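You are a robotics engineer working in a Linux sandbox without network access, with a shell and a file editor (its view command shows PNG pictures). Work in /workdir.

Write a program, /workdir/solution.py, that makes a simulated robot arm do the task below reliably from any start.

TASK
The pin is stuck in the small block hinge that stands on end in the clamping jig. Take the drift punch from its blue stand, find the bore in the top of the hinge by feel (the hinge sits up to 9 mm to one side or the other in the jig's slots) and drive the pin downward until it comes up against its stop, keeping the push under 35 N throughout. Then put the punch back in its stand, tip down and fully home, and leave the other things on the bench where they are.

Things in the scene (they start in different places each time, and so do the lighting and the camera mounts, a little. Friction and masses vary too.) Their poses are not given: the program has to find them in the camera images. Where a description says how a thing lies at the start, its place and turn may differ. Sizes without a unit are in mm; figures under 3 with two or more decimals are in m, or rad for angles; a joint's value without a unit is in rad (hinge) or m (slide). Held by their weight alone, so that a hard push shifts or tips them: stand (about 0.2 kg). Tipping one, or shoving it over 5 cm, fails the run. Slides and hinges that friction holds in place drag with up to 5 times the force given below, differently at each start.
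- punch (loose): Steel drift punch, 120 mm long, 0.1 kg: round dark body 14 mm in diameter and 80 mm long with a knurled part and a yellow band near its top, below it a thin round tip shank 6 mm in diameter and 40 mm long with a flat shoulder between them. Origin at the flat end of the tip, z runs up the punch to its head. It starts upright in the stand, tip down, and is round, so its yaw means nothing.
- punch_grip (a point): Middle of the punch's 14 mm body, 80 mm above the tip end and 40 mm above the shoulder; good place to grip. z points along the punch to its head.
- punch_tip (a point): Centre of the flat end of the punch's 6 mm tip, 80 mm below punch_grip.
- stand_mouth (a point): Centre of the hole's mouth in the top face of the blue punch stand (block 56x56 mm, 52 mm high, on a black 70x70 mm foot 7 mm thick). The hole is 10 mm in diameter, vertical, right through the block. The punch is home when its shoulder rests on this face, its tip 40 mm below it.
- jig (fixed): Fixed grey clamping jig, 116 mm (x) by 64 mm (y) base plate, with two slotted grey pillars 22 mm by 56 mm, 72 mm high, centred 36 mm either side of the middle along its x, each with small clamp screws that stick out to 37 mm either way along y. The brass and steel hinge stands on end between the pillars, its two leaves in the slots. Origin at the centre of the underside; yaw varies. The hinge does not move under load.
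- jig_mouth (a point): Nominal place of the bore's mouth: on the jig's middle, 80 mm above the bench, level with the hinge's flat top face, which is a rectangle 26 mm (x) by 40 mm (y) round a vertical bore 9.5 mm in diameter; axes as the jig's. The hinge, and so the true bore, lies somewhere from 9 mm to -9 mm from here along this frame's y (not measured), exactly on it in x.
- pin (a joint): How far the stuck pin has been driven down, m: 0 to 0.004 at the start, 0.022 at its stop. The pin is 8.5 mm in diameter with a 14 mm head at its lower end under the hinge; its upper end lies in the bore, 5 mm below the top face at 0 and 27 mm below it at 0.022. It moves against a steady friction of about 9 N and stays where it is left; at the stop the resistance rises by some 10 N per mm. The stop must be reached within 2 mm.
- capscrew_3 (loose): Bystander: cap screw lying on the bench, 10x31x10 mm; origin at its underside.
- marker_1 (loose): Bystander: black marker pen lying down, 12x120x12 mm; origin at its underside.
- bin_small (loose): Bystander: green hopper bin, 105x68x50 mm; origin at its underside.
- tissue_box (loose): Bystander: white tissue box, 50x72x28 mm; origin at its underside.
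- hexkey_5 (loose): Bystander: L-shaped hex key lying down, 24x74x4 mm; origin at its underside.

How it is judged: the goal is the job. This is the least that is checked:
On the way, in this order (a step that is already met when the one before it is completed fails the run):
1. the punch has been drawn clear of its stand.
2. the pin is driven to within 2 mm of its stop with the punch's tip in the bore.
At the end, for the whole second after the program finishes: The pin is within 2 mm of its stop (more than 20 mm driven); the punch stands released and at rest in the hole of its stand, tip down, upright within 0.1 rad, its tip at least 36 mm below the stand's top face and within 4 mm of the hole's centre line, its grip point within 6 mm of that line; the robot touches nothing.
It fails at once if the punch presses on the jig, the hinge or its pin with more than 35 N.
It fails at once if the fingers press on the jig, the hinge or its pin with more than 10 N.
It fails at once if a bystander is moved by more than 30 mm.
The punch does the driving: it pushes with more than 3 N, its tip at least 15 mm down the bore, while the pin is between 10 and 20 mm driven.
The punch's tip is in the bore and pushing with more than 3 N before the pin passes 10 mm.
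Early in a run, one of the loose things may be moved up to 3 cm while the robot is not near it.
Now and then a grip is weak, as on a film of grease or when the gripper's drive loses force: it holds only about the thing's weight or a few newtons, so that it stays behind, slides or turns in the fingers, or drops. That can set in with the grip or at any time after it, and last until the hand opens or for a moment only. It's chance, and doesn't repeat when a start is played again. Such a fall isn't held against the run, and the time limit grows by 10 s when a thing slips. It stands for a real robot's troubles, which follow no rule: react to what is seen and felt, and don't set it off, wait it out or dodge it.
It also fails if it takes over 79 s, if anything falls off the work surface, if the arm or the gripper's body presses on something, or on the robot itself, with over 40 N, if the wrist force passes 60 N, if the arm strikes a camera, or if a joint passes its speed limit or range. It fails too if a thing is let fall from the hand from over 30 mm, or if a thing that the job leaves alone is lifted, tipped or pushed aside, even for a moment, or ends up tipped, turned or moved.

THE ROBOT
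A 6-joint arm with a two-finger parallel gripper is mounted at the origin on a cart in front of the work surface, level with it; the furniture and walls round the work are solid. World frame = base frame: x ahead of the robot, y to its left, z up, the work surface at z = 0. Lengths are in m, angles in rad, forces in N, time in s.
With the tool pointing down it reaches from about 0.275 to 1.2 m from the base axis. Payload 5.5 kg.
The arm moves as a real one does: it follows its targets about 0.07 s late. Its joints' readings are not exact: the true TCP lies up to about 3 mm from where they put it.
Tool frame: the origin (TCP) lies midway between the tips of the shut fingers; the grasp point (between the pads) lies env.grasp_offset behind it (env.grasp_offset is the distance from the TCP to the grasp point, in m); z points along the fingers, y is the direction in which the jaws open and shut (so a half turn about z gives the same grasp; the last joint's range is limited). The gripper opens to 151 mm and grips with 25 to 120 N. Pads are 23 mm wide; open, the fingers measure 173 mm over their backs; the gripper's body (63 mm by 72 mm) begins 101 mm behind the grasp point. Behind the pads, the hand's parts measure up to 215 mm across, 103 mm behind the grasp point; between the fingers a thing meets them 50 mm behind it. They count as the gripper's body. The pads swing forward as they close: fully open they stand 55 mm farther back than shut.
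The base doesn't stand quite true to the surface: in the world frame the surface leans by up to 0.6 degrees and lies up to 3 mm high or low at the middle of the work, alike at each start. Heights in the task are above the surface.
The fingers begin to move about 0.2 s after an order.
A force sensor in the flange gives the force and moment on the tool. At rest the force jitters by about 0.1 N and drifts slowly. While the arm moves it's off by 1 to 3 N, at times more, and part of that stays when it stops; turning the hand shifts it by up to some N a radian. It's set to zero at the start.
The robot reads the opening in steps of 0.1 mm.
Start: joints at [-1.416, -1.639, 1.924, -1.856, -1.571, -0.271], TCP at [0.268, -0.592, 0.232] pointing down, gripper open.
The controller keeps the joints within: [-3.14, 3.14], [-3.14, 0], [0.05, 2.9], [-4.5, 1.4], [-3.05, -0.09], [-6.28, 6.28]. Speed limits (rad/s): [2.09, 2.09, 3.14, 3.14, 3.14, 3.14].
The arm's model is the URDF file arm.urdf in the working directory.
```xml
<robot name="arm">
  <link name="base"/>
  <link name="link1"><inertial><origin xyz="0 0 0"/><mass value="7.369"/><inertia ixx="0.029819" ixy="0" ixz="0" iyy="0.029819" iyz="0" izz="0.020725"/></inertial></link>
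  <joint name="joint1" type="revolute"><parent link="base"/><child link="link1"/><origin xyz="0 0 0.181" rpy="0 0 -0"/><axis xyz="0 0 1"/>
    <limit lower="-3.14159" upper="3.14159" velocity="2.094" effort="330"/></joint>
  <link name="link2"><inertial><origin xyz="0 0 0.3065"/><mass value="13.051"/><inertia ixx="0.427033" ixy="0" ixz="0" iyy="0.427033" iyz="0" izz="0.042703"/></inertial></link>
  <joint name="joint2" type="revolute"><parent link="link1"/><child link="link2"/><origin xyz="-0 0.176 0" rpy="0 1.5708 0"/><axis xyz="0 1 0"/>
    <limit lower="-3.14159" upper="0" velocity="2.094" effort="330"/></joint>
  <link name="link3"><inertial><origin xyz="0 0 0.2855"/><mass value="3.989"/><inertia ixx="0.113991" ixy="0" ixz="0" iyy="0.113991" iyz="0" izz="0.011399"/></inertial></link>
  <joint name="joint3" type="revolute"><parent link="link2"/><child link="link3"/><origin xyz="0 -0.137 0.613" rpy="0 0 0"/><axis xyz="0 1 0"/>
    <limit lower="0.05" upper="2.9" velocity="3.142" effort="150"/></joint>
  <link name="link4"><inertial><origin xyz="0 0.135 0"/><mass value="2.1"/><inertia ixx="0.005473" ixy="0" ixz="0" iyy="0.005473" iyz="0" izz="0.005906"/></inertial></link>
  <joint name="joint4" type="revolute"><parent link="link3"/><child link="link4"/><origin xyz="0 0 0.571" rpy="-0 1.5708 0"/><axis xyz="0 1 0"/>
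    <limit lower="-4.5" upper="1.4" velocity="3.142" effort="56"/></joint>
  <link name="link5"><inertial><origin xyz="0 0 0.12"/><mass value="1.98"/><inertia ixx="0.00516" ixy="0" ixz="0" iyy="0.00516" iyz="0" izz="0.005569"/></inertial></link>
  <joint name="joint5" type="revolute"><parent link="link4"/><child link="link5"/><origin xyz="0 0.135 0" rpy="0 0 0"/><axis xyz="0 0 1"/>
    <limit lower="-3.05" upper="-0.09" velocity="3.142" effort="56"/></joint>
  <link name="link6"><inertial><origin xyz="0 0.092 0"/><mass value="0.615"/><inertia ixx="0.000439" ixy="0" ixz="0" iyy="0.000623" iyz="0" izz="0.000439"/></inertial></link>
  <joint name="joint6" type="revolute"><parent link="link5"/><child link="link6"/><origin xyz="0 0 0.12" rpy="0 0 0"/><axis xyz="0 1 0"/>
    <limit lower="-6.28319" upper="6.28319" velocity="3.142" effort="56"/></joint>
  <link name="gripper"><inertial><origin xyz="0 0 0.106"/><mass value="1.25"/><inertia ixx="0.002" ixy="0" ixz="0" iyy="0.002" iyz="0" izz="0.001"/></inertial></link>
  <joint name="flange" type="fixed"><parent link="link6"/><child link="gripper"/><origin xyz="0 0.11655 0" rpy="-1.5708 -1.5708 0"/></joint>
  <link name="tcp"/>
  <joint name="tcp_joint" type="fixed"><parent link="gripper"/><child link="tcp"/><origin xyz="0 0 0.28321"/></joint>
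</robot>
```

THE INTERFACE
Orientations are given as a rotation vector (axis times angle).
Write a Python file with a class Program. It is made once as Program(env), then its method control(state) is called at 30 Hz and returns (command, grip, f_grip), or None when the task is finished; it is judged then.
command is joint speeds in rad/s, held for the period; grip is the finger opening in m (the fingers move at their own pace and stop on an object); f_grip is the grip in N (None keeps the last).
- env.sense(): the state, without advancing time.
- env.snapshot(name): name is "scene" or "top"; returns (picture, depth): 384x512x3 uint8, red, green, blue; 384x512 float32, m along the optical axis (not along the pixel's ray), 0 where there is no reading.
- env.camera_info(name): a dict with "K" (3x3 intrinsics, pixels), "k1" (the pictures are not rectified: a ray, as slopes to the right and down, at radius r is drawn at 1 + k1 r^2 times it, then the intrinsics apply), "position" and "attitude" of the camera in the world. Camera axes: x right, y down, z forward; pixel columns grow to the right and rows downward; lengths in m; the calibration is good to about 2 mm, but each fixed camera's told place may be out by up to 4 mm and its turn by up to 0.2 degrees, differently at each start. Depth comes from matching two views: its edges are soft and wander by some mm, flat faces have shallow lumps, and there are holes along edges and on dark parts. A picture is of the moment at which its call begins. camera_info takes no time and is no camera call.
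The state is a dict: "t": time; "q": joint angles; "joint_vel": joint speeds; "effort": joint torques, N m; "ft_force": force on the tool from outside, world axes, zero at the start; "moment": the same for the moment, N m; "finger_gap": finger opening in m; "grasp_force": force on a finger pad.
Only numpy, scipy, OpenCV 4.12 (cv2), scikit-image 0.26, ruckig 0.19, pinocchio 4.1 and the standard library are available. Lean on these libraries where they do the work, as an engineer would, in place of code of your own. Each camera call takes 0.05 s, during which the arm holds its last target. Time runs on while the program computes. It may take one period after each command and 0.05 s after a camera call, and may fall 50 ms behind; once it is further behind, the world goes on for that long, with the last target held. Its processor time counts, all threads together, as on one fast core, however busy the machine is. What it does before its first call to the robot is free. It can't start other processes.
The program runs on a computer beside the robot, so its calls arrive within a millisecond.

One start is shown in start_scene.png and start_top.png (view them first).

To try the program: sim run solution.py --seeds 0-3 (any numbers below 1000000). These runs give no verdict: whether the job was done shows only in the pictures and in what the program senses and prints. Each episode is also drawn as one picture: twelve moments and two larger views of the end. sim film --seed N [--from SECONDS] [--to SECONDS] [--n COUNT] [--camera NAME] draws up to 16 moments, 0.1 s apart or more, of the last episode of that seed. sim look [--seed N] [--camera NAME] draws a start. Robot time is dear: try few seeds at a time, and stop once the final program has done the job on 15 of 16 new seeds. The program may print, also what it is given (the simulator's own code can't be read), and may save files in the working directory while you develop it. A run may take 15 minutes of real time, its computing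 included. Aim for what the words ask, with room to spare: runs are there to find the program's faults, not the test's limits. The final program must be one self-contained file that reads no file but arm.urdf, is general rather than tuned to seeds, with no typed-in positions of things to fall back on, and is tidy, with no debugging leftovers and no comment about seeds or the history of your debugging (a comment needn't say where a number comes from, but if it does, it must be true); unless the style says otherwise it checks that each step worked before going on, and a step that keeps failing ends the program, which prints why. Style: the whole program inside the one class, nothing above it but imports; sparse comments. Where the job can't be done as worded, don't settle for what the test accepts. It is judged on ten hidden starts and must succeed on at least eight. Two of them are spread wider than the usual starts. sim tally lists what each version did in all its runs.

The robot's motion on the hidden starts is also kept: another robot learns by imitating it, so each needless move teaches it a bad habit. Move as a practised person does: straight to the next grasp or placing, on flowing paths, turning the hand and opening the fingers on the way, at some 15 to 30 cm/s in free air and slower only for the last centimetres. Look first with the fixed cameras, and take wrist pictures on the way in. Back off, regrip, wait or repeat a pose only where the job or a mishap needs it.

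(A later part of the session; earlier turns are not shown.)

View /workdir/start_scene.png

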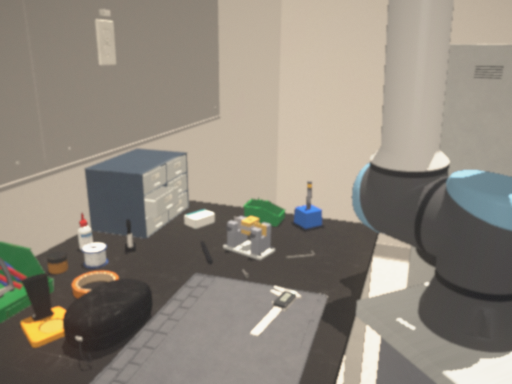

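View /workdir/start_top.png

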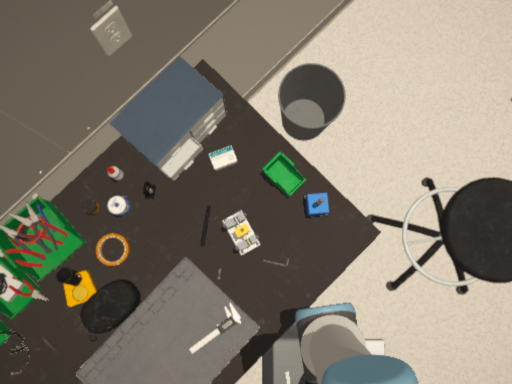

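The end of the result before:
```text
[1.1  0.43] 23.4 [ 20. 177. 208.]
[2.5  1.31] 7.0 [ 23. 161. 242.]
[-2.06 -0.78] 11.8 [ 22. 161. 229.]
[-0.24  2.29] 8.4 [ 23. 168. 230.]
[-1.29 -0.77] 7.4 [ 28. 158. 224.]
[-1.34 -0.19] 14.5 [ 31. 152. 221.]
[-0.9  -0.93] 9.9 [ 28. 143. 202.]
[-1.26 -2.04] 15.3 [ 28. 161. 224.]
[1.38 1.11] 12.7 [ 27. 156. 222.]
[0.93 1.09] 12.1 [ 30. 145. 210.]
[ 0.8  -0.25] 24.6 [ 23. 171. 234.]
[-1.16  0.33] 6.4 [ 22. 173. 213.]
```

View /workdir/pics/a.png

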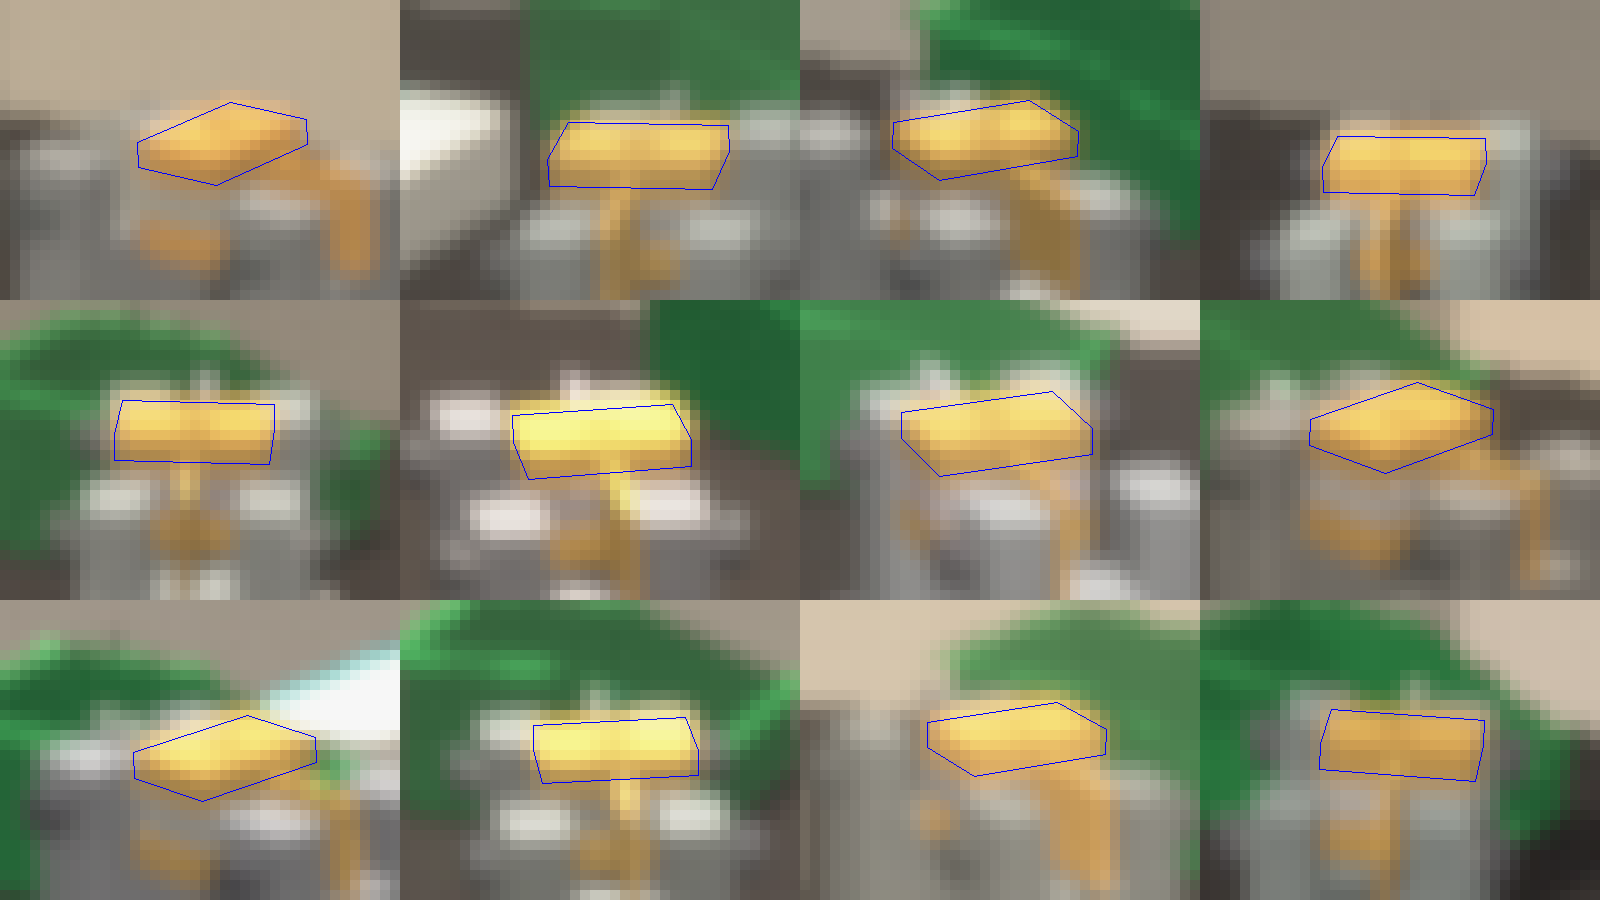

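```bash
cd /workdir; cat > solution.py <<'E'
import cv2
import numpy as np
import pinocchio as pin
from ruckig import InputParameter, Ruckig, Trajectory
from scipy.optimize import least_squares
from scipy.special import expit


class Program:
    """Drives a stuck hinge pin to its stop with a drift punch and puts the punch back.

    Places are kept as the top camera sees them. A hand pose is (x, y, z, tilt x, tilt y, yaw),
    and self.tip leads from the TCP to the tip of the held punch.
    """

    DT = 1 / 30
    UP = np.array([0.0, 0.0, 1.0])
    STAND_TOP, HINGE_TOP = 0.052, 0.080
    SHANK, BAND, TIP_TO_GRIP = 0.040, 0.108, 0.080
    STOP_DEPTH = 0.027
    OPEN, GRIP_FORCE, MAX_PUSH = 0.045, 70.0, 31.5

    class Mishap(Exception):
        """A step did not work."""

    class Camera:
        def __init__(self, env, name):
            info = env.camera_info(name)
            self.env, self.name, self.k1 = env, name, info["k1"]
            self.focal, self.centre = np.diag(info["K"])[:2], np.array(info["K"])[:2, 2]
            self.position, self.R = np.array(info["position"]), pin.exp3(np.array(info["attitude"]))
            self.pixels = np.stack(np.mgrid[:384, :512][::-1], axis=-1)
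            self.all_rays = self.rays(self.pixels).astype(np.float32)

        def rays(self, uv):
            drawn = (uv - self.centre) / self.focal
            slope = drawn / (1 + self.k1 * (drawn ** 2).sum(-1, keepdims=True))
            return slope @ self.R[:, :2].T + self.R[:, 2]

        def project(self, points):
            local = (points - self.position) @ self.R
            slope = local[..., :2] / local[..., 2:]
            return slope * (1 + self.k1 * (slope ** 2).sum(-1, keepdims=True)) * self.focal + self.centre

        def on_plane(self, uv, point, normal):
            rays = self.rays(uv)
            return self.position + rays * ((point - self.position) @ normal / (rays @ normal))[..., None]

        def window(self, point, across, above, below):
            u, v = np.round(self.project(point)).astype(int)
            return np.s_[max(v - above, 0):v + below + 1, max(u - across, 0):u + across + 1]

        def look(self):
            self.rgb, self.depth = self.env.snapshot(self.name)

        def cloud(self):
            points = self.all_rays * self.depth[..., None] + self.position.astype(np.float32)
            points[self.depth == 0] = np.nan
            return points

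    def __init__(self, env):
        self.env = env
        self.model = pin.buildModelFromUrdf("arm.urdf")
        self.data = self.model.createData()
        self.tcp_frame = self.model.getFrameId("tcp")
        self.top, self.side = self.Camera(env, "top"), self.Camera(env, "scene")
        self.legs, self.clock = [], 0.0
        self.grip = self.OPEN
        self.holding = self.driven = False
        self.script = None

    def control(self, state):
        self.state = state
        if self.script is None:
            self.q = np.array(state["q"])
            hand = self.fk(self.q)
            self.goal = np.r_[hand.translation, 0.0, 0.0, pin.rpy.matrixToRpy(hand.rotation)[2]]
            self.tare()
            self.script = self.job()
        try:
            next(self.script)
        except StopIteration:
            return None
        except self.Mishap as why:
            print(f"Gave up: {why}")
            return None
        self.clock += self.DT
        return self.joint_speeds(self.reference()), self.grip, self.GRIP_FORCE

    # The job

    def job(self):
        self.survey()
        for _ in range(6):
            try:
                if not self.holding:
                    yield from self.take_from_stand()
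                if not self.driven:
                    yield from self.drive_pin()
                yield from self.put_back()
                print("Pin driven to its stop, punch back in its stand.")
                return
            except self.Mishap as why:
                print(f"{self.state['t']:.1f} s: {why}")
                raise
        raise self.Mishap("too many mishaps")

    def take_from_stand(self):
        # The jaws close across the side camera's view, so that it sees the punch between them.
        sight = (self.stand + self.bore) / 2 - self.side.position
        yaw = self.nearest_yaw(np.arctan2(sight[1], sight[0]))
        reach = self.TIP_TO_GRIP - self.env.grasp_offset

        def above(height):
            return np.r_[self.stand + (reach - self.SHANK + height) * self.UP, 0.0, 0.0, yaw]

        self.grip = self.OPEN
        yield from self.move(above(0.11), blend=0.03)
        self.top.look()
        self.find_stand(near=self.stand)
        yield from self.move(above(0.11), blend=0.02)
        yield from self.move(above(0.0), speed=0.15, blend=0.012)
        yield from self.close()
        self.tip = self.stand - self.SHANK * self.UP - self.goal[:3]
        self.fresh_grasp = True

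    def drive_pin(self):
        rise = self.tip_now()
        rise[2] = self.bore[2] + 0.04
        yield from self.move(self.pose_for(rise), speed=0.2, blend=0.05)
        yield from self.move(self.pose_for(self.bore + 0.04 * self.UP), blend=0.006)
        shift = self.sight_punch()
        if shift is None:
            raise self.Mishap("the punch is not seen in the hand")
        if self.fresh_grasp:
            # Centring the punch in the jaws drags the stand along, but for the play in its hole.
            self.stand[:2] += shift[:2] * max(0.4, 1 - 0.0012 / np.linalg.norm(shift[:2]))
            self.fresh_grasp = False
        yield from self.enter(self.bore, 0.003, 5.0)
        yield from self.push()
        self.driven = True

    def push(self):
        felt = []
        while True:
            depth, force = self.bore[2] - self.tip_now()[2], self.force()
            felt.append((depth, force))
            earlier = [f for d, f in felt if 0.011 < d < depth - 0.002]
            if depth > self.STOP_DEPTH - 0.003 and earlier and force > min(np.median(earlier) + 8, self.MAX_PUSH - 1):
                return
            if depth > 0.013 and max(f for _, f in felt[-6:]) < 5 or depth > self.STOP_DEPTH + 0.008:
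                raise self.Mishap("the punch slides in the fingers")
            if len(felt) > 45 and depth - felt[-45][0] < 0.0002:
                raise self.Mishap("the pin does not move")
            self.goal[2] -= min(0.012, 0.0005 * (self.MAX_PUSH - force)) * self.DT
            self.give_way()
            yield from self.tick()

    def put_back(self):
        rise = self.tip_now()
        rise[2] = self.bore[2] + 0.035
        yield from self.move(self.pose_for(rise), speed=0.15, blend=0.025)
        yield from self.move(self.pose_for(self.stand + 0.05 * self.UP), blend=0.02)
        yield from self.enter(self.stand, 0.003, 3.5)
        home = self.stand[2] - self.SHANK
        while self.force() < 4:
            left = self.tip_now()[2] - home
            if left < -0.005:
                raise self.Mishap("the punch does not seat")
            self.goal[2] -= np.clip(4 * (left - 0.003), 0.01, 0.04) * self.DT
            self.give_way()
            yield from self.tick()
        if self.tip_now()[2] - home > 0.004:
            raise self.Mishap("the punch sticks in the stand")
        self.halt()
        yield from self.release()
        yield from self.move(self.goal + [0, 0, 0.08, 0, 0, 0], speed=0.2)

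    def enter(self, mouth, depth, preload):
        """Lowers the tip into the hole at mouth, feeling for it in a spiral if it lands on the face."""
        yield from self.move(self.pose_for(mouth + 0.005 * self.UP), speed=0.12, blend=0.001)
        level = None
        for n in range(300):
            if n == 7:
                self.tare()
            z = self.tip_now()[2]
            if z < mouth[2] - depth:
                return
            if n > 7 and self.force() > 2.5:
                level = z
                break
            self.goal[2] -= 0.01 * self.DT
            yield from self.tick()
        self.halt()
        centre, angle, pitch = self.goal[:2].copy(), 0.0, 0.0024 / (2 * np.pi)
        while self.tip_now()[2] > level - 0.002:
            force = self.force()
            if force < 0.35 * preload:
                self.goal[:2] += 0.5 * (self.tcp()[:2] - self.goal[:2])
                self.goal[2] -= 0.006 * self.DT
            else:
                self.goal[2] -= 0.0003 * (preload - force) * self.DT
                angle += 0.012 * self.DT / (pitch * np.hypot(angle, 1))
                if pitch * angle > 0.010:
                    raise self.Mishap("no hole was felt")
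                self.goal[:2] = centre + pitch * angle * np.array([np.cos(angle), np.sin(angle)])
            yield from self.tick()
        mouth[:] = np.r_[self.tip_now()[:2], level]

    # The hand

    def close(self):
        self.grip = 0.0
        for _ in range(40):
            yield
            if self.state["grasp_force"] > 0.7 * self.GRIP_FORCE and not self.legs:
                break
        if not 0.006 < self.state["finger_gap"] < 0.018:
            raise self.Mishap("the fingers missed the punch")
        self.holding = True

    def release(self):
        self.holding, self.grip = False, self.OPEN
        for _ in range(45):
            yield
            if self.state["finger_gap"] > 0.024:
                return
        raise self.Mishap("the fingers do not open")

    def tare(self):
        self.zero = self.state["ft_force"][2], np.array(self.state["moment"])

    def force(self):
        return self.state["ft_force"][2] - self.zero[0]

    def side_force(self):
        # The moment about the flange is a steadier measure of it than the force reading.
        moment = self.state["moment"] - self.zero[1]
        return np.array([-moment[1], moment[0]]) / 0.345

    def give_way(self):
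        load = self.side_force()
        self.goal[:2] += np.clip(0.0006 * (load - np.clip(load, -0.7, 0.7)), -0.005, 0.005) * self.DT

    # Motion

    def fk(self, q):
        pin.framesForwardKinematics(self.model, self.data, q)
        return self.data.oMf[self.tcp_frame].copy()

    def tcp(self):
        return self.fk(np.array(self.state["q"])).translation.copy()

    def tip_now(self):
        return self.tcp() + self.tip

    def pose_for(self, tip):
        return np.r_[tip - self.tip, self.goal[3:]]

    def nearest_yaw(self, yaw):
        return self.goal[5] + (yaw - self.goal[5] + np.pi / 2) % np.pi - np.pi / 2

    @staticmethod
    def rotation(pose):
        return pin.exp3(np.r_[pose[3:5], 0.0]) @ pin.rpy.rpyToMatrix(np.pi, 0.0, pose[5])

    @staticmethod
    def span(step):
        return max(np.linalg.norm(step[:3]), 0.25 * np.linalg.norm(step[3:]))

    def joint_speeds(self, pose):
        q, R = self.q.copy(), self.rotation(pose)
        for _ in range(3):
            hand = self.fk(q)
            J = pin.computeFrameJacobian(self.model, self.data, q, self.tcp_frame, pin.LOCAL_WORLD_ALIGNED)
            error = np.r_[pose[:3] - hand.translation, pin.log3(R @ hand.rotation.T)]
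            q += np.linalg.solve(J.T @ J + 1e-5 * np.eye(6), J.T @ error)
        q = np.clip(q, self.model.lowerPositionLimit + 0.03, self.model.upperPositionLimit - 0.03)
        speeds = (q - self.q) / self.DT
        speeds /= max(1.0, np.max(np.abs(speeds) / (0.7 * self.model.velocityLimit)))
        self.q += speeds * self.DT
        return speeds

    def reference(self):
        self.legs = [leg for leg in self.legs if self.clock - leg[0] < leg[2].duration]
        return self.goal - sum(way * profile.at_time(self.clock - t0)[0][0] for t0, way, profile in self.legs)

    def move(self, pose, speed=0.3, blend=0.0):
        """Adds a straight leg to those under way and returns when only blend of the way is left."""
        step = pose - self.goal
        length = max(self.span(step), 1e-6)
        limits, profile = InputParameter(1), Trajectory(1)
        limits.current_position, limits.target_position = [length], [0.0]
        limits.max_velocity, limits.max_acceleration, limits.max_jerk = [speed], [0.8], [6.0]
        Ruckig(1).calculate(limits, profile)
        self.legs.append((self.clock, step / length, profile))
        self.goal = pose.copy()
        while self.span(self.goal - self.reference()) > blend:
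            yield from self.tick()

    def halt(self):
        self.goal = np.r_[self.tcp(), self.reference()[3:]]
        self.legs = []

    def tick(self):
        yield
        if self.holding and self.state["finger_gap"] < 0.005:
            self.holding = False
            raise self.Mishap("the punch has left the fingers")

    # Vision

    def survey(self):
        self.top.look()
        points = self.top.cloud()[::3, ::3].reshape(-1, 3)
        points = points[(np.abs(points[:, 2]) < 0.015) & (np.hypot(points[:, 0], points[:, 1]) > 0.3)]
        terms, keep = np.c_[points[:, :2], np.ones(len(points))], slice(None)
        for _ in range(3):
            self.bench = np.linalg.lstsq(terms[keep], points[keep, 2], rcond=None)[0]
            keep = np.abs(terms @ self.bench - points[:, 2]) < 0.006
        if not self.find_stand():
            raise self.Mishap("the stand is not seen")
        found = self.find_face(np.s_[:, :], (12, 40), self.HINGE_TOP, (0.020, 0.013), 0.008, [0.5, 0.5, -1], 0.00475)
        if found is None:
            raise self.Mishap("the hinge is not seen")
        self.bore, hinge_yaw = found
        self.side.look()
        self.side_shift = self.match_hinge(hinge_yaw)

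    def bench_height(self, points):
        return points[..., :2] @ self.bench[:2] + self.bench[2]

    def find_stand(self, near=None):
        area = np.s_[:, :] if near is None else self.top.window(near, 40, 40, 40)
        found = self.find_face(area, (95, 122), self.STAND_TOP, (0.028, 0.028), 0.045, [-1, 0, 1], None)
        if found is not None:
            self.stand = found[0]
        return found is not None

    def find_face(self, area, hues, height, half, side_height, channel, bore):
        """Centre and yaw of a block's coloured top face in the top picture, or None."""
        top, half = self.top, np.array(half)
        mask = cv2.inRange(cv2.cvtColor(top.rgb[area], cv2.COLOR_RGB2HSV), (hues[0], 85, 60), (hues[1], 255, 255))
        uv = top.pixels[area]
        _, labels, stats, _ = cv2.connectedComponentsWithStats(cv2.morphologyEx(mask, cv2.MORPH_OPEN, np.ones((3, 3))))
        best = None
        for k in np.flatnonzero((stats[:, 4] > 50) & (stats[:, 4] < 900)):
            blob = uv[labels == k]
            depth = top.depth[blob[:, 1], blob[:, 0]]
            if np.count_nonzero(depth) < 20:
                continue
            middle = np.median((top.rays(blob) * depth[:, None])[depth > 0], axis=0) + top.position
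            z = self.bench_height(middle) + height
            flat = top.on_plane(blob, z * self.UP, self.UP)[:, :2]
            centre, size, turn = cv2.minAreaRect(np.float32(flat * 1000))
            misfit = np.abs(np.sort(size)[::-1] / 1000 - 2 * half).max()
            if abs(middle[2] - z) < 0.014 and misfit < (0.012 if best is None else best[0]):
                best = misfit, np.r_[np.array(centre) / 1000, np.radians(turn + 90 * (size[0] < size[1]))], z
        if best is None:
            return None
        _, guess, z = best

        def local(xy, pose):
            return (xy - pose[:2]) @ pin.rpy.rpyToMatrix(0.0, 0.0, pose[2])[:2, :2]

        def cover(xy):
            return expit((half - np.abs(xy)) / 0.0011).prod(axis=1)

        uv = top.pixels[top.window(np.r_[guess[:2], z], 20, 20, 20)].reshape(-1, 2)
        edge = (np.abs(local(top.on_plane(uv, z * self.UP, self.UP)[:, :2], guess)) - half).max(axis=1)
        uv = uv[(edge < 0.008) & (edge > (-1 if bore else -0.008))]
        upper, lower = (top.on_plane(uv, h * self.UP, self.UP)[:, :2] for h in (z, z - side_height))
        colour = top.rgb[uv[:, 1], uv[:, 0]] @ np.array(channel, float)

        def misfits(pose):
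            xy = local(upper, pose)
            face = cover(xy)
            parts = [np.ones(len(xy)), face, np.maximum(cover(local(lower, pose)) - face, 0)]
            if bore:
                parts.append(expit((bore - np.hypot(*xy.T)) / 0.0011))
            parts = np.column_stack(parts)
            return parts @ np.linalg.lstsq(parts, colour, rcond=1e-4)[0] - colour

        pose = least_squares(misfits, guess, x_scale=[0.001, 0.001, 0.03], loss="soft_l1", f_scale=8, max_nfev=12).x
        return np.r_[pose[:2], z], pose[2]

    def match_hinge(self, yaw):
        """Pixels by which the side camera shows the hinge's cap away from where the top camera puts it."""
        corners = np.array([[x, y, z] for x in (-0.02, 0.02) for y in (-0.013, 0.013) for z in (-0.007, 0)])
        corners = corners @ pin.rpy.rpyToMatrix(0.0, 0.0, yaw).T + self.bore
        hull = cv2.convexHull(np.float32(self.side.project(corners)))[:, 0].astype(float)
        edges = np.roll(hull, -1, axis=0) - hull
        normals = edges[:, ::-1] * [1, -1] / np.linalg.norm(edges, axis=1, keepdims=True)
        area = self.side.window(self.bore, 16, 9, 8)
        uv, brass = self.side.pixels[area].reshape(-1, 1, 2), self.yellowness(self.side.rgb[area]).ravel()
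        brass = np.clip(2 * brass / np.percentile(brass, 95) - 0.5, 0, 1)
        return least_squares(lambda s: expit(-((uv - s - hull) * normals).sum(-1).max(1) / 0.4) - brass, [0, 0]).x

    @staticmethod
    def yellowness(rgb):
        return np.minimum(rgb[..., 0], 1.3 * rgb[..., 1]) - rgb[..., 2]

    def find_band(self, expected, across=9, above=12, below=22):
        """The punch's yellow band near expected in the side picture, placed at expected's distance, or None."""
        area = self.side.window(expected, across, above, below)
        rgb = self.side.rgb[area].astype(float)
        weight = np.clip(self.yellowness(rgb) / (rgb[..., 0] + 20) - 0.33, 0, None) * (rgb[..., 0] > rgb[..., 1])
        _, labels, stats, _ = cv2.connectedComponentsWithStats(np.uint8(weight > 0))
        k = labels.flat[np.argmax(weight)]
        if k == 0 or not 6 <= stats[k, 4] <= 60:
            return None
        uv = np.average(self.side.pixels[area][labels == k], axis=0, weights=weight[labels == k])
        return self.side.on_plane(uv - self.side_shift, expected, (expected - self.side.position) * [1, 1, 0])

    def sight_punch(self):
        """Corrects self.tip from the side picture; returns the correction, or None if the band is not seen."""
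        expected = self.tip_now() + self.BAND * self.UP
        self.side.look()
        band = self.find_band(expected)
        if band is None:
            return None
        shift = band - expected
        if abs(shift[2]) < 0.003:
            shift[2] = 0.0
        self.tip += shift
        return shift
E
cat > dev/wrap.py <<'E'

import pickle, time, sys
_P = Program
class Program(_P):
    def __init__(s, env):
        s.log=[]; s.pics=[]
        snap=env.snapshot
        class E:
            grasp_offset=env.grasp_offset
            camera_info=staticmethod(env.camera_info); sense=staticmethod(env.sense)
            @staticmethod
            def snapshot(n):
                r=snap(n); s.pics.append((s.state['t'],n,r,env.camera_info(n),s.tcp())); return r
        super().__init__(E)
    def phase(s):
        g=s.script; n=[]
        while g is not None and g.gi_frame is not None:
            n.append(g.__name__); g=g.gi_yieldfrom
        return '/'.join(x for x in n[1:] if x!='tick')
    def hook(s, r): return r
    def control(s, st):
        r=super().control(st)
        if r is not None: r=s.hook(r)
        s.log.append(dict(st,ph=s.phase(),ref=s.reference(),tcp=s.tcp(),F=s.force(),side=s.side_force(),
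            tip=s.tip_now() if hasattr(s,'tip') else np.zeros(3),bore=getattr(s,'bore',np.zeros(3)).copy(),stand=getattr(s,'stand',np.zeros(3)).copy(),grip=s.grip))
        if r is None:
            fn='/workdir/data/r%d.pkl'%(int(s.log[0]['effort'][0]*1e9)%100000)
            pickle.dump((s.log,s.pics),open(fn,'wb')); print(fn)
        return r
    def sight_punch(s,*a,**k):
        r=super().sight_punch(*a,**k); print('  sight %.1f'%s.state['t'],None if r is None else (r*1000).round(1)); return r
    def find_stand(s,*a,**k):
        r=super().find_stand(*a,**k); print('  stand %.1f'%s.state['t'],r,(s.stand*1000).round(1)); return r
    def enter(s,m,*a,**k):
        m0=m.copy();t=s.state['t']
        r=yield from super().enter(m,*a,**k)
        print('  enter %.1f +%.1fs'%(t,s.state['t']-t),(m0*1000).round(),'moved',((m-m0)*1000).round(1)); return r
    def push(s,*a,**k):
        n=len(s.log)
        r=yield from super().push(*a,**k)
        F=[l['F'] for l in s.log[n:]]
        print('  push %.1fs med %.1f end %.1f depth %.1f side %.1f'%(len(F)/30,np.median(F),s.force(),1000*(s.bore[2]-s.tip_now()[2]),max(np.linalg.norm(l['side']) for l in s.log[n:]))); return r
E
cat > dev/run.sh <<'E'
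cd /workdir; cat solution.py dev/wrap.py $2 > dev/try.py; sim run dev/try.py --seeds $1
E
cat > dev/plot.py <<'E'
import pickle,sys,numpy as np
log,pics=pickle.load(open('/workdir/data/r%s.pkl'%sys.argv[1],'rb'))
a,b,st=float(sys.argv[2]),float(sys.argv[3]),int(sys.argv[4])
np.set_printoptions(suppress=True)
for l in [l for l in log if a<=l['t']<=b][::st]:
    print('%.2f'%l['t'],l['ph'][-22:],(l['tip']*1000).round(1),'F %.1f raw %.1f'%(l['F'],l['ft_force'][2]),l['side'].round(1),'gap %.1f gf %.0f'%(l['finger_gap']*1000,l['grasp_force']))
E
sh dev/run.sh 0-3
```

```text
seed 0: ran (16.1 s)
  peaks (forces smoothed over 0.04 s; joint_speed as a share of its limit): {'wrist_N': 19.99, 'joint_speed': 0.32}
  printed:
      stand 0.0 True [514.1  36.3  53.1]
      stand 2.5 True [513.8  36.6  53.1]
      sight 5.7 [1.2 3.  0. ]
      enter 5.7 +1.4s [500. 310.  80.] moved [0. 0. 0.]
      push 2.2s med 9.7 end 18.1 depth 26.8 side 3.1
      enter 10.9 +1.4s [515.  39.  53.] moved [0. 0. 0.]
    Pin driven to its stop, punch back in its stand.
    /workdir/data/r85907.pkl
seed 1: ran (16.77 s)
  peaks (forces smoothed over 0.04 s; joint_speed as a share of its limit): {'wrist_N': 21.68, 'joint_speed': 0.35}
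  printed:
      stand 0.0 True [426.4 -20.6  51.7]
      stand 2.3 True [426.3 -20.   51.7]
      sight 5.8 [1.5 3.9 0. ]
      enter 5.8 +1.4s [621. 302.  78.] moved [0. 0. 0.]
      push 2.5s med 12.2 end 22.1 depth 25.8 side 3.0
      enter 11.6 +1.4s [427. -17.  52.] moved [0. 0. 0.]
    Pin driven to its stop, punch back in its stand.
    /workdir/data/r18054.pkl
seed 2: ran (5.55 s)
  peaks (forces smoothed over 0.04 s; joint_speed as a share of its limit): {'wrist_N': 8.53, 'joint_speed': 0.34}
  printed:
      stand 0.0 True [436.4 -21.5  55.9]
      stand 2.3 True [436.4 -21.3  55.9]
    4.2 s: the punch has left the fingers
    Gave up: the punch has left the fingers
    /workdir/data/r27251.pkl
seed 3: ran (15.93 s)
  peaks (forces smoothed over 0.04 s; joint_speed as a share of its limit): {'wrist_N': 23.05, 'joint_speed': 0.32}
  printed:
      stand 0.0 True [509.1  33.6  53.1]
      stand 2.5 True [508.1  35.3  53.1]
      sight 5.5 [-0.6 -1.3  0. ]
      enter 5.5 +1.4s [540. 262.  79.] moved [0. 0. 0.]
      push 2.4s med 11.1 end 22.4 depth 26.2 side 3.5
      enter 10.7 +1.4s [508.  35.  53.] moved [0. 0. 0.]
    Pin driven to its stop, punch back in its stand.
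    /workdir/data/r96635.pkl
seed 0 drawn, picture: /workdir/pics/film_17_0.png
seed 1 drawn, picture: /workdir/pics/film_17_1.png
seed 2 drawn, picture: /workdir/pics/film_17_2.png
seed 3 drawn, picture: /workdir/pics/film_17_3.png
4 run
```

```bash
cd /workdir; python dev/plot.py 27251 2.2 5 1; python dev/plot.py 85907 5.5 16 3; sim film --seed 2 --from 3.2 --to 5.5 --n 12
```

View /workdir/pics/film_17_2.png

```text
2.20 take_from_stand/move [0. 0. 0.] F -0.8 raw -0.8 [0.1 0.3] gap 45.0 gf 0
2.23 take_from_stand/move [0. 0. 0.] F -0.6 raw -0.6 [0.2 0.5] gap 45.0 gf 0
2.27 take_from_stand/move [0. 0. 0.] F -0.3 raw -0.3 [0.2 0.6] gap 45.0 gf 0
2.35 take_from_stand/move [0. 0. 0.] F -0.0 raw -0.0 [-0.5 -0.7] gap 45.0 gf 0
2.38 take_from_stand/move [0. 0. 0.] F 0.1 raw 0.1 [-0.3 -1.1] gap 45.0 gf 0
2.42 take_from_stand/move [0. 0. 0.] F 0.3 raw 0.3 [ 0.  -0.1] gap 45.0 gf 0
2.45 take_from_stand/move [0. 0. 0.] F -0.4 raw -0.4 [0.2 0.5] gap 45.0 gf 0
2.48 take_from_stand/move [0. 0. 0.] F -0.1 raw -0.1 [0.2 0.7] gap 45.0 gf 0
2.52 take_from_stand/move [0. 0. 0.] F 0.4 raw 0.4 [0.3 0.8] gap 45.0 gf 0
2.55 take_from_stand/move [0. 0. 0.] F 1.0 raw 1.0 [0.2 0.8] gap 45.0 gf 0
2.58 take_from_stand/move [0. 0. 0.] F 1.4 raw 1.4 [0.2 0.7] gap 45.0 gf 0
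2.62 take_from_stand/move [0. 0. 0.] F 1.8 raw 1.8 [0.1 0.5] gap 45.0 gf 0
2.65 take_from_stand/move [0. 0. 0.] F 1.2 raw 1.2 [0.1 0.3] gap 45.0 gf 0
2.68 take_from_stand/move [0. 0. 0.] F 1.5 raw 1.5 [0.  0.1] gap 45.0 gf 0
2.72 take_from_stand/move [0. 0. 0.] F 0.7 raw 0.7 [ 0. -0.] gap 45.0 gf 0
2.75 take_from_stand/move [0. 0. 0.] F -0.0 raw -0.0 [-0. -0.] gap 45.0 gf 0
2.78 take_from_stand/move [0. 0. 0.] F -0.7 raw -0.7 [-0.1 -0. ] gap 45.0 gf 0
2.82 take_from_stand/move [0. 0. 0.] F -0.4 raw -0.4 [-0. -0.] gap 45.0 gf 0
2.85 take_from_stand/move [0. 0. 0.] F -0.1 raw -0.1 [-0. -0.] gap 45.0 gf 0
2.88 take_from_stand/move [0. 0. 0.] F -0.2 raw -0.2 [-0. -0.] gap 45.0 gf 0
2.92 take_from_stand/move [0. 0. 0.] F 0.1 raw 0.1 [-0.  -0.1] gap 45.0 gf 0
2.95 take_from_stand/move [0. 0. 0.] F 0.4 raw 0.4 [-0. -0.] gap 45.0 gf 0
2.98 take_from_stand/move [0. 0. 0.] F 0.1 raw 0.1 [-0. -0.] gap 45.0 gf 0
3.02 take_from_stand/move [0. 0. 0.] F 0.3 raw 0.3 [-0. -0.] gap 45.0 gf 0
3.05 take_from_stand/move [0. 0. 0.] F 0.6 raw 0.6 [-0. -0.] gap 45.0 gf 0
3.08 take_from_stand/move [0. 0. 0.] F 0.2 raw 0.2 [-0. -0.] gap 45.0 gf 0
3.12 take_from_stand/move [0. 0. 0.] F 0.4 raw 0.4 [-0. -0.] gap 45.0 gf 0
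3.15 take_from_stand/move [0. 0. 0.] F 0.9 raw 0.9 [-0. -0.] gap 45.0 gf 0
3.18 take_from_stand/move [0. 0. 0.] F 0.6 raw 0.6 [-0.  -0.1] gap 45.0 gf 0
3.22 take_from_stand/close [0. 0. 0.] F -0.3 raw -0.3 [-0. -0.] gap 45.0 gf 0
3.25 take_from_stand/close [0. 0. 0.] F -0.3 raw -0.3 [ 0. -0.] gap 45.0 gf 0
3.28 take_from_stand/close [0. 0. 0.] F -1.3 raw -1.3 [ 0. -0.] gap 45.0 gf 0
3.32 take_from_stand/close [0. 0. 0.] F -0.6 raw -0.6 [-0.  -0.1] gap 45.0 gf 0
3.35 take_from_stand/close [0. 0. 0.] F -0.7 raw -0.7 [ 0. -0.] gap 45.0 gf 0
3.38 take_from_stand/close [0. 0. 0.] F -0.8 raw -0.8 [-0. -0.] gap 45.0 gf 0
3.42 take_from_stand/close [0. 0. 0.] F -0.9 raw -0.9 [-0. -0.] gap 45.0 gf 0
3.45 take_from_stand/close [0. 0. 0.] F -0.5 raw -0.5 [-0. -0.] gap 41.2 gf 0
3.48 take_from_stand/close [0. 0. 0.] F -0.0 raw -0.0 [-0. -0.] gap 36.0 gf 0
3.52 take_from_stand/close [0. 0. 0.] F 0.2 raw 0.2 [ 0.  -0.1] gap 30.7 gf 0
3.55 take_from_stand/close [0. 0. 0.] F 0.4 raw 0.4 [ 0.  -0.1] gap 25.3 gf 0
3.58 take_from_stand/close [0. 0. 0.] F 0.3 raw 0.3 [-0. -0.] gap 20.0 gf 0
3.62 take_from_stand/close [0. 0. 0.] F 0.7 raw 0.7 [0.2 0.4] gap 14.7 gf 0
3.65 drive_pin/move [436.6 -21.5  16. ] F 16.9 raw 16.9 [-4.7 -0.3] gap 10.7 gf 66
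3.68 drive_pin/move [436.8 -21.6  16.3] F 6.9 raw 6.9 [-2.8 -0.9] gap 10.5 gf 69
3.72 drive_pin/move [436.8 -21.6  16.3] F 6.7 raw 6.7 [-2.3 -1.1] gap 10.5 gf 69
3.75 drive_pin/move [436.7 -21.6  16.4] F 3.5 raw 3.5 [-1.5 -1.6] gap 10.5 gf 70
3.78 drive_pin/move [436.5 -21.5  16.6] F -1.8 raw -1.8 [-0.9 -1.9] gap 10.4 gf 70
3.82 drive_pin/move [436.3 -21.3  17.2] F -1.9 raw -1.9 [ 0. -0.] gap 10.4 gf 70
3.85 drive_pin/move [436.1 -21.2  18.5] F -1.9 raw -1.9 [-0.2 -0.6] gap 11.1 gf 56
3.88 drive_pin/move [436.  -21.2  20.7] F -2.5 raw -2.5 [-0.1 -0.4] gap 13.1 gf 16
3.92 drive_pin/move [436.  -21.1  23.8] F -1.9 raw -1.9 [-0.1 -0.2] gap 13.6 gf 5
3.95 drive_pin/move [436.  -21.1  27.9] F -1.9 raw -1.9 [-0.1 -0.2] gap 13.7 gf 4
3.98 drive_pin/move [436.  -21.2  32.8] F -2.3 raw -2.3 [-0.  -0.2] gap 13.7 gf 4
4.02 drive_pin/move [436.1 -21.2  38.5] F -2.6 raw -2.6 [-0.  -0.2] gap 13.7 gf 4
4.05 drive_pin/move [436.1 -21.2  44.7] F -1.8 raw -1.8 [-0.1 -0.2] gap 13.7 gf 3
4.08 drive_pin/move [436.3 -21.3  51.2] F -1.0 raw -1.0 [-0.  -0.1] gap 13.7 gf 3
4.12 drive_pin/move [436.4 -21.3  57.9] F 0.1 raw 0.1 [ 0. -0.] gap 13.7 gf 2
4.15 drive_pin/move [436.4 -21.4  64.7] F -0.6 raw -0.6 [0.1 0. ] gap 13.7 gf 2
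4.18 drive_pin/move [436.5 -21.4  71.4] F 0.2 raw 0.2 [ 0.1 -0. ] gap 13.1 gf 2
4.22 drive_pin/move [436.6 -21.4  78.1] F -0.4 raw -0.4 [ 0.  -0.1] gap 5.0 gf 0
4.25  [436.6 -21.3  84.8] F -0.3 raw -0.3 [-0.1 -0.3] gap 0.5 gf 0
5.52 drive_pin/move [501.9 268.7 119.9] F 0.2 raw 0.2 [-0.4  0.7] gap 10.5 gf 70
5.62 drive_pin/move [500.7 290.  119.8] F -0.6 raw -0.6 [-0.5  0.8] gap 10.5 gf 70
5.77 e_pin/enter/enter/move [501.1 308.9 119.8] F -0.8 raw -0.8 [-0.4 -0.1] gap 10.5 gf 70
5.87 e_pin/enter/enter/move [501.  312.  119.3] F 0.1 raw 0.1 [-0.4  0.4] gap 10.5 gf 70
5.97 e_pin/enter/enter/move [501.1 312.3 115. ] F 1.6 raw 1.6 [-0.4 -0. ] gap 10.5 gf 70
6.07 e_pin/enter/enter/move [500.6 311.4 104.7] F 0.0 raw 0.0 [-0.4 -0. ] gap 10.5 gf 70
6.17 e_pin/enter/enter/move [500.  310.4  93.2] F -0.8 raw -0.8 [-0.3 -0.1] gap 10.5 gf 70
6.27 drive_pin/enter/enter [499.5 309.7  86. ] F -2.1 raw -2.1 [-0.5 -0.2] gap 10.5 gf 70
6.37 drive_pin/enter/enter [499.5 309.6  83.9] F -0.8 raw -0.8 [-0.4 -0. ] gap 10.5 gf 70
6.47 drive_pin/enter/enter [499.7 309.6  83. ] F 0.0 raw -0.2 [-0.  0.] gap 10.5 gf 70
6.57 drive_pin/enter/enter [499.7 309.6  82.1] F -0.5 raw -0.7 [-0. -0.] gap 10.5 gf 70
6.67 drive_pin/enter/enter [499.7 309.6  81.1] F -0.3 raw -0.5 [-0. -0.] gap 10.5 gf 70
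6.77 drive_pin/enter/enter [499.7 309.6  80.1] F -0.4 raw -0.7 [-0. -0.] gap 10.5 gf 70
6.87 drive_pin/enter/enter [499.7 309.6  79.1] F -0.4 raw -0.6 [-0.1 -0. ] gap 10.5 gf 70
6.97 drive_pin/enter/enter [499.7 309.6  78.1] F -0.2 raw -0.5 [-0.  0.] gap 10.5 gf 70
7.07 drive_pin/enter/enter [499.7 309.6  77.1] F -0.3 raw -0.5 [-0. -0.] gap 10.5 gf 70
7.17 drive_pin/push/push [499.7 309.6  76.1] F 0.2 raw -0.0 [-0.  0.] gap 10.5 gf 70
7.27 drive_pin/push/push [499.7 309.6  74.9] F -0.6 raw -0.8 [0. 0.] gap 10.5 gf 70
7.37 drive_pin/push/push [499.7 309.6  73.7] F -0.5 raw -0.7 [-0. -0.] gap 10.5 gf 70
7.47 drive_pin/push/push [499.7 309.6  72.5] F -0.6 raw -0.8 [ 0.1 -0. ] gap 10.5 gf 70
7.57 drive_pin/push/push [500.  309.7  71.6] F 9.8 raw 9.6 [-2.3 -1.5] gap 10.5 gf 71
7.67 drive_pin/push/push [500.2 309.7  70.8] F 9.1 raw 8.9 [-2.6 -1.3] gap 10.5 gf 71
7.77 drive_pin/push/push [500.2 309.7  69.8] F 9.5 raw 9.3 [-2.3 -1. ] gap 10.5 gf 71
7.87 drive_pin/push/push [500.1 309.7  68.7] F 9.8 raw 9.6 [-2.  -0.8] gap 10.5 gf 71
7.97 drive_pin/push/push [500.  309.7  67.6] F 9.7 raw 9.4 [-1.8 -0.7] gap 10.5 gf 71
8.07 drive_pin/push/push [500.  309.7  66.6] F 9.8 raw 9.6 [-1.6 -0.6] gap 10.5 gf 71
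8.17 drive_pin/push/push [500.  309.7  65.5] F 9.9 raw 9.6 [-1.5 -0.5] gap 10.5 gf 71
8.27 drive_pin/push/push [499.9 309.7  64.4] F 9.9 raw 9.7 [-1.4 -0.5] gap 10.5 gf 71
8.37 drive_pin/push/push [499.9 309.7  63.4] F 10.0 raw 9.7 [-1.3 -0.4] gap 10.5 gf 71
8.47 drive_pin/push/push [499.9 309.7  62.3] F 10.1 raw 9.9 [-1.2 -0.4] gap 10.5 gf 71
8.57 drive_pin/push/push [499.9 309.7  61.2] F 9.9 raw 9.7 [-1.2 -0.4] gap 10.5 gf 71
8.67 drive_pin/push/push [499.8 309.7  60.1] F 9.6 raw 9.4 [-1.1 -0.4] gap 10.5 gf 71
8.77 drive_pin/push/push [499.8 309.7  59.1] F 9.6 raw 9.3 [-1.  -0.4] gap 10.5 gf 71
8.87 drive_pin/push/push [499.8 309.7  58. ] F 9.6 raw 9.3 [-1.  -0.4] gap 10.5 gf 71
8.97 drive_pin/push/push [499.8 309.7  56.9] F 10.1 raw 9.9 [-1.  -0.4] gap 10.5 gf 71
9.07 drive_pin/push/push [499.8 309.7  55.8] F 9.7 raw 9.5 [-1.  -0.4] gap 10.5 gf 71
9.17 drive_pin/push/push [499.8 309.7  54.7] F 9.8 raw 9.6 [-0.9 -0.4] gap 10.5 gf 71
9.27 drive_pin/push/push [499.8 309.7  53.6] F 10.3 raw 10.0 [-0.9 -0.4] gap 10.5 gf 71
9.37 put_back/move [500.1 309.8  53. ] F 21.2 raw 21.0 [-3.8 -2.3] gap 10.5 gf 73
9.47 put_back/move [500.  309.8  53.2] F 9.6 raw 9.3 [-2.  -0.9] gap 10.5 gf 71
9.57 put_back/move [498.8 309.5  56.5] F -2.4 raw -2.7 [-0.1 -0.1] gap 10.4 gf 70
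9.67 put_back/move [498.8 309.5  67.7] F -0.8 raw -1.1 [-0.  -0.1] gap 10.4 gf 70
9.77 put_back/move [499.3 309.6  82.6] F -0.7 raw -0.9 [-0.  -0.1] gap 10.4 gf 70
9.87 put_back/move [499.7 309.5  97.6] F -0.8 raw -1.1 [-0.1  0.2] gap 10.4 gf 70
9.97 put_back/move [500.2 306.9 109.4] F -0.1 raw -0.4 [-0.1  0.7] gap 10.4 gf 70
10.07 put_back/move [500.9 297.4 114.1] F -0.1 raw -0.4 [-0.   0.9] gap 10.4 gf 70
10.17 put_back/move [501.6 279.8 113.7] F -1.2 raw -1.4 [-0.1  0.9] gap 10.4 gf 70
10.27 put_back/move [502.9 254.7 112.5] F -1.2 raw -1.4 [-0.   0.4] gap 10.4 gf 70
10.37 put_back/move [504.5 225.3 111.2] F -1.3 raw -1.5 [-0.  0.] gap 10.4 gf 70
10.47 put_back/move [506.1 195.3 109.9] F -0.7 raw -0.9 [0. 0.] gap 10.4 gf 70
10.57 put_back/move [507.8 165.4 108.7] F -0.3 raw -0.6 [ 0. -0.] gap 10.4 gf 70
10.67 put_back/move [509.4 135.5 107.3] F 0.8 raw 0.5 [-0.  0.] gap 10.4 gf 70
10.77 put_back/move [511.  105.6 106. ] F -0.1 raw -0.3 [-0.  -0.3] gap 10.4 gf 70
10.87 put_back/move [512.5  78.1 104.8] F -0.8 raw -1.0 [-0.  -0.8] gap 10.4 gf 70
10.97 _back/enter/enter/move [513.6  57.2 103.9] F -0.8 raw -1.0 [ 0.  -0.9] gap 10.4 gf 70
11.07 _back/enter/enter/move [514.4  44.3 102.1] F 0.1 raw -0.2 [-0.1 -0.9] gap 10.4 gf 70
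11.17 _back/enter/enter/move [514.9  39.   95.2] F 0.0 raw -0.2 [-0.  -0.5] gap 10.4 gf 70
11.27 _back/enter/enter/move [514.7  38.4  83.8] F 0.1 raw -0.1 [-0.1 -0.1] gap 10.4 gf 70
11.37 _back/enter/enter/move [514.6  38.5  71.8] F -0.5 raw -0.7 [-0. -0.] gap 10.4 gf 70
11.47 put_back/enter/enter [514.3  38.6  62. ] F -2.6 raw -2.9 [-0.  -0.1] gap 10.4 gf 70
11.57 put_back/enter/enter [514.2  38.6  57.7] F -1.0 raw -1.2 [ 0. -0.] gap 10.4 gf 70
11.67 put_back/enter/enter [514.4  38.6  56.6] F -0.0 raw -0.3 [ 0. -0.] gap 10.4 gf 70
11.77 put_back/enter/enter [514.5  38.6  55.7] F 0.0 raw -0.5 [0. 0.] gap 10.4 gf 70
11.87 put_back/enter/enter [514.5  38.6  54.7] F -0.1 raw -0.6 [ 0. -0.] gap 10.4 gf 70
11.97 put_back/enter/enter [514.5  38.6  53.7] F -0.3 raw -0.8 [0. 0.] gap 10.4 gf 70
12.07 put_back/enter/enter [514.5  38.6  52.7] F -0.3 raw -0.9 [ 0. -0.] gap 10.4 gf 70
12.17 put_back/enter/enter [514.5  38.6  51.7] F -0.4 raw -0.9 [0. 0.] gap 10.4 gf 70
12.27 put_back/enter/enter [514.5  38.6  50.7] F -0.2 raw -0.8 [-0.  0.] gap 10.4 gf 70
12.37 put_back [514.5  38.6  49.7] F 0.5 raw -0.0 [-0.1  0.1] gap 10.4 gf 70
12.47 put_back [514.7  38.5  46.7] F 0.2 raw -0.3 [-0. -0.] gap 10.4 gf 70
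12.57 put_back [514.6  38.6  42.6] F -0.1 raw -0.6 [0. 0.] gap 10.4 gf 70
12.67 put_back [514.5  38.6  38.6] F -0.3 raw -0.8 [-0. -0.] gap 10.4 gf 70
12.77 put_back [514.5  38.6  34.6] F 0.1 raw -0.4 [-0.   0.1] gap 10.4 gf 70
12.87 put_back [514.5  38.6  30.6] F 0.1 raw -0.4 [-0.  0.] gap 10.4 gf 70
12.97 put_back [514.5  38.6  26.6] F 0.6 raw 0.1 [ 0. -0.] gap 10.4 gf 70
13.07 put_back [514.5  38.6  22.7] F 0.1 raw -0.5 [0. 0.] gap 10.4 gf 70
13.17 put_back [514.5  38.6  19.5] F 0.1 raw -0.5 [-0.1  0. ] gap 10.4 gf 70
13.27 put_back [514.5  38.6  17.8] F -0.4 raw -0.9 [-0. -0.] gap 10.4 gf 70
13.37 put_back [514.5  38.6  16.8] F 0.1 raw -0.4 [-0. -0.] gap 10.4 gf 70
13.47 put_back [514.5  38.6  15.8] F -0.0 raw -0.5 [-0.1  0. ] gap 10.4 gf 70
13.57 put_back [514.5  38.6  14.8] F -0.1 raw -0.6 [-0.1  0. ] gap 10.4 gf 70
13.67 put_back [514.5  38.6  13.8] F -0.1 raw -0.7 [-0. -0.] gap 10.4 gf 70
13.77 put_back/release [514.9  38.4  13.6] F 5.6 raw 5.0 [-1.5  0.5] gap 10.4 gf 71
13.87 put_back/release [514.8  38.5  13.7] F 1.7 raw 1.2 [0.5 0.1] gap 10.4 gf 70
13.97 put_back/release [514.6  38.5  13.6] F 0.7 raw 0.2 [-0.1  0. ] gap 19.5 gf 0
14.07 put_back/move [514.6  38.5  13.6] F 0.5 raw 0.0 [-0.  0.] gap 35.4 gf 0
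14.17 put_back/move [514.4  38.6  14.8] F -0.2 raw -0.7 [0. 0.] gap 44.9 gf 0
14.27 put_back/move [514.2  38.6  21.6] F -1.6 raw -2.1 [-0. -0.] gap 45.0 gf 0
14.37 put_back/move [514.2  38.6  36.2] F -0.9 raw -1.4 [-0.  0.] gap 45.0 gf 0
14.47 put_back/move [514.5  38.6  55.6] F 0.8 raw 0.2 [-0. -0.] gap 45.0 gf 0
14.57 put_back/move [514.8  38.5  74.6] F 1.4 raw 0.9 [-0. -0.] gap 45.0 gf 0
14.67 put_back/move [515.   38.4  87.8] F 1.7 raw 1.2 [-0.   0.1] gap 45.0 gf 0
14.77 put_back/move [515.   38.4  93.3] F 1.2 raw 0.7 [-0.  0.] gap 45.0 gf 0
picture: /workdir/pics/part_0_2.png
```

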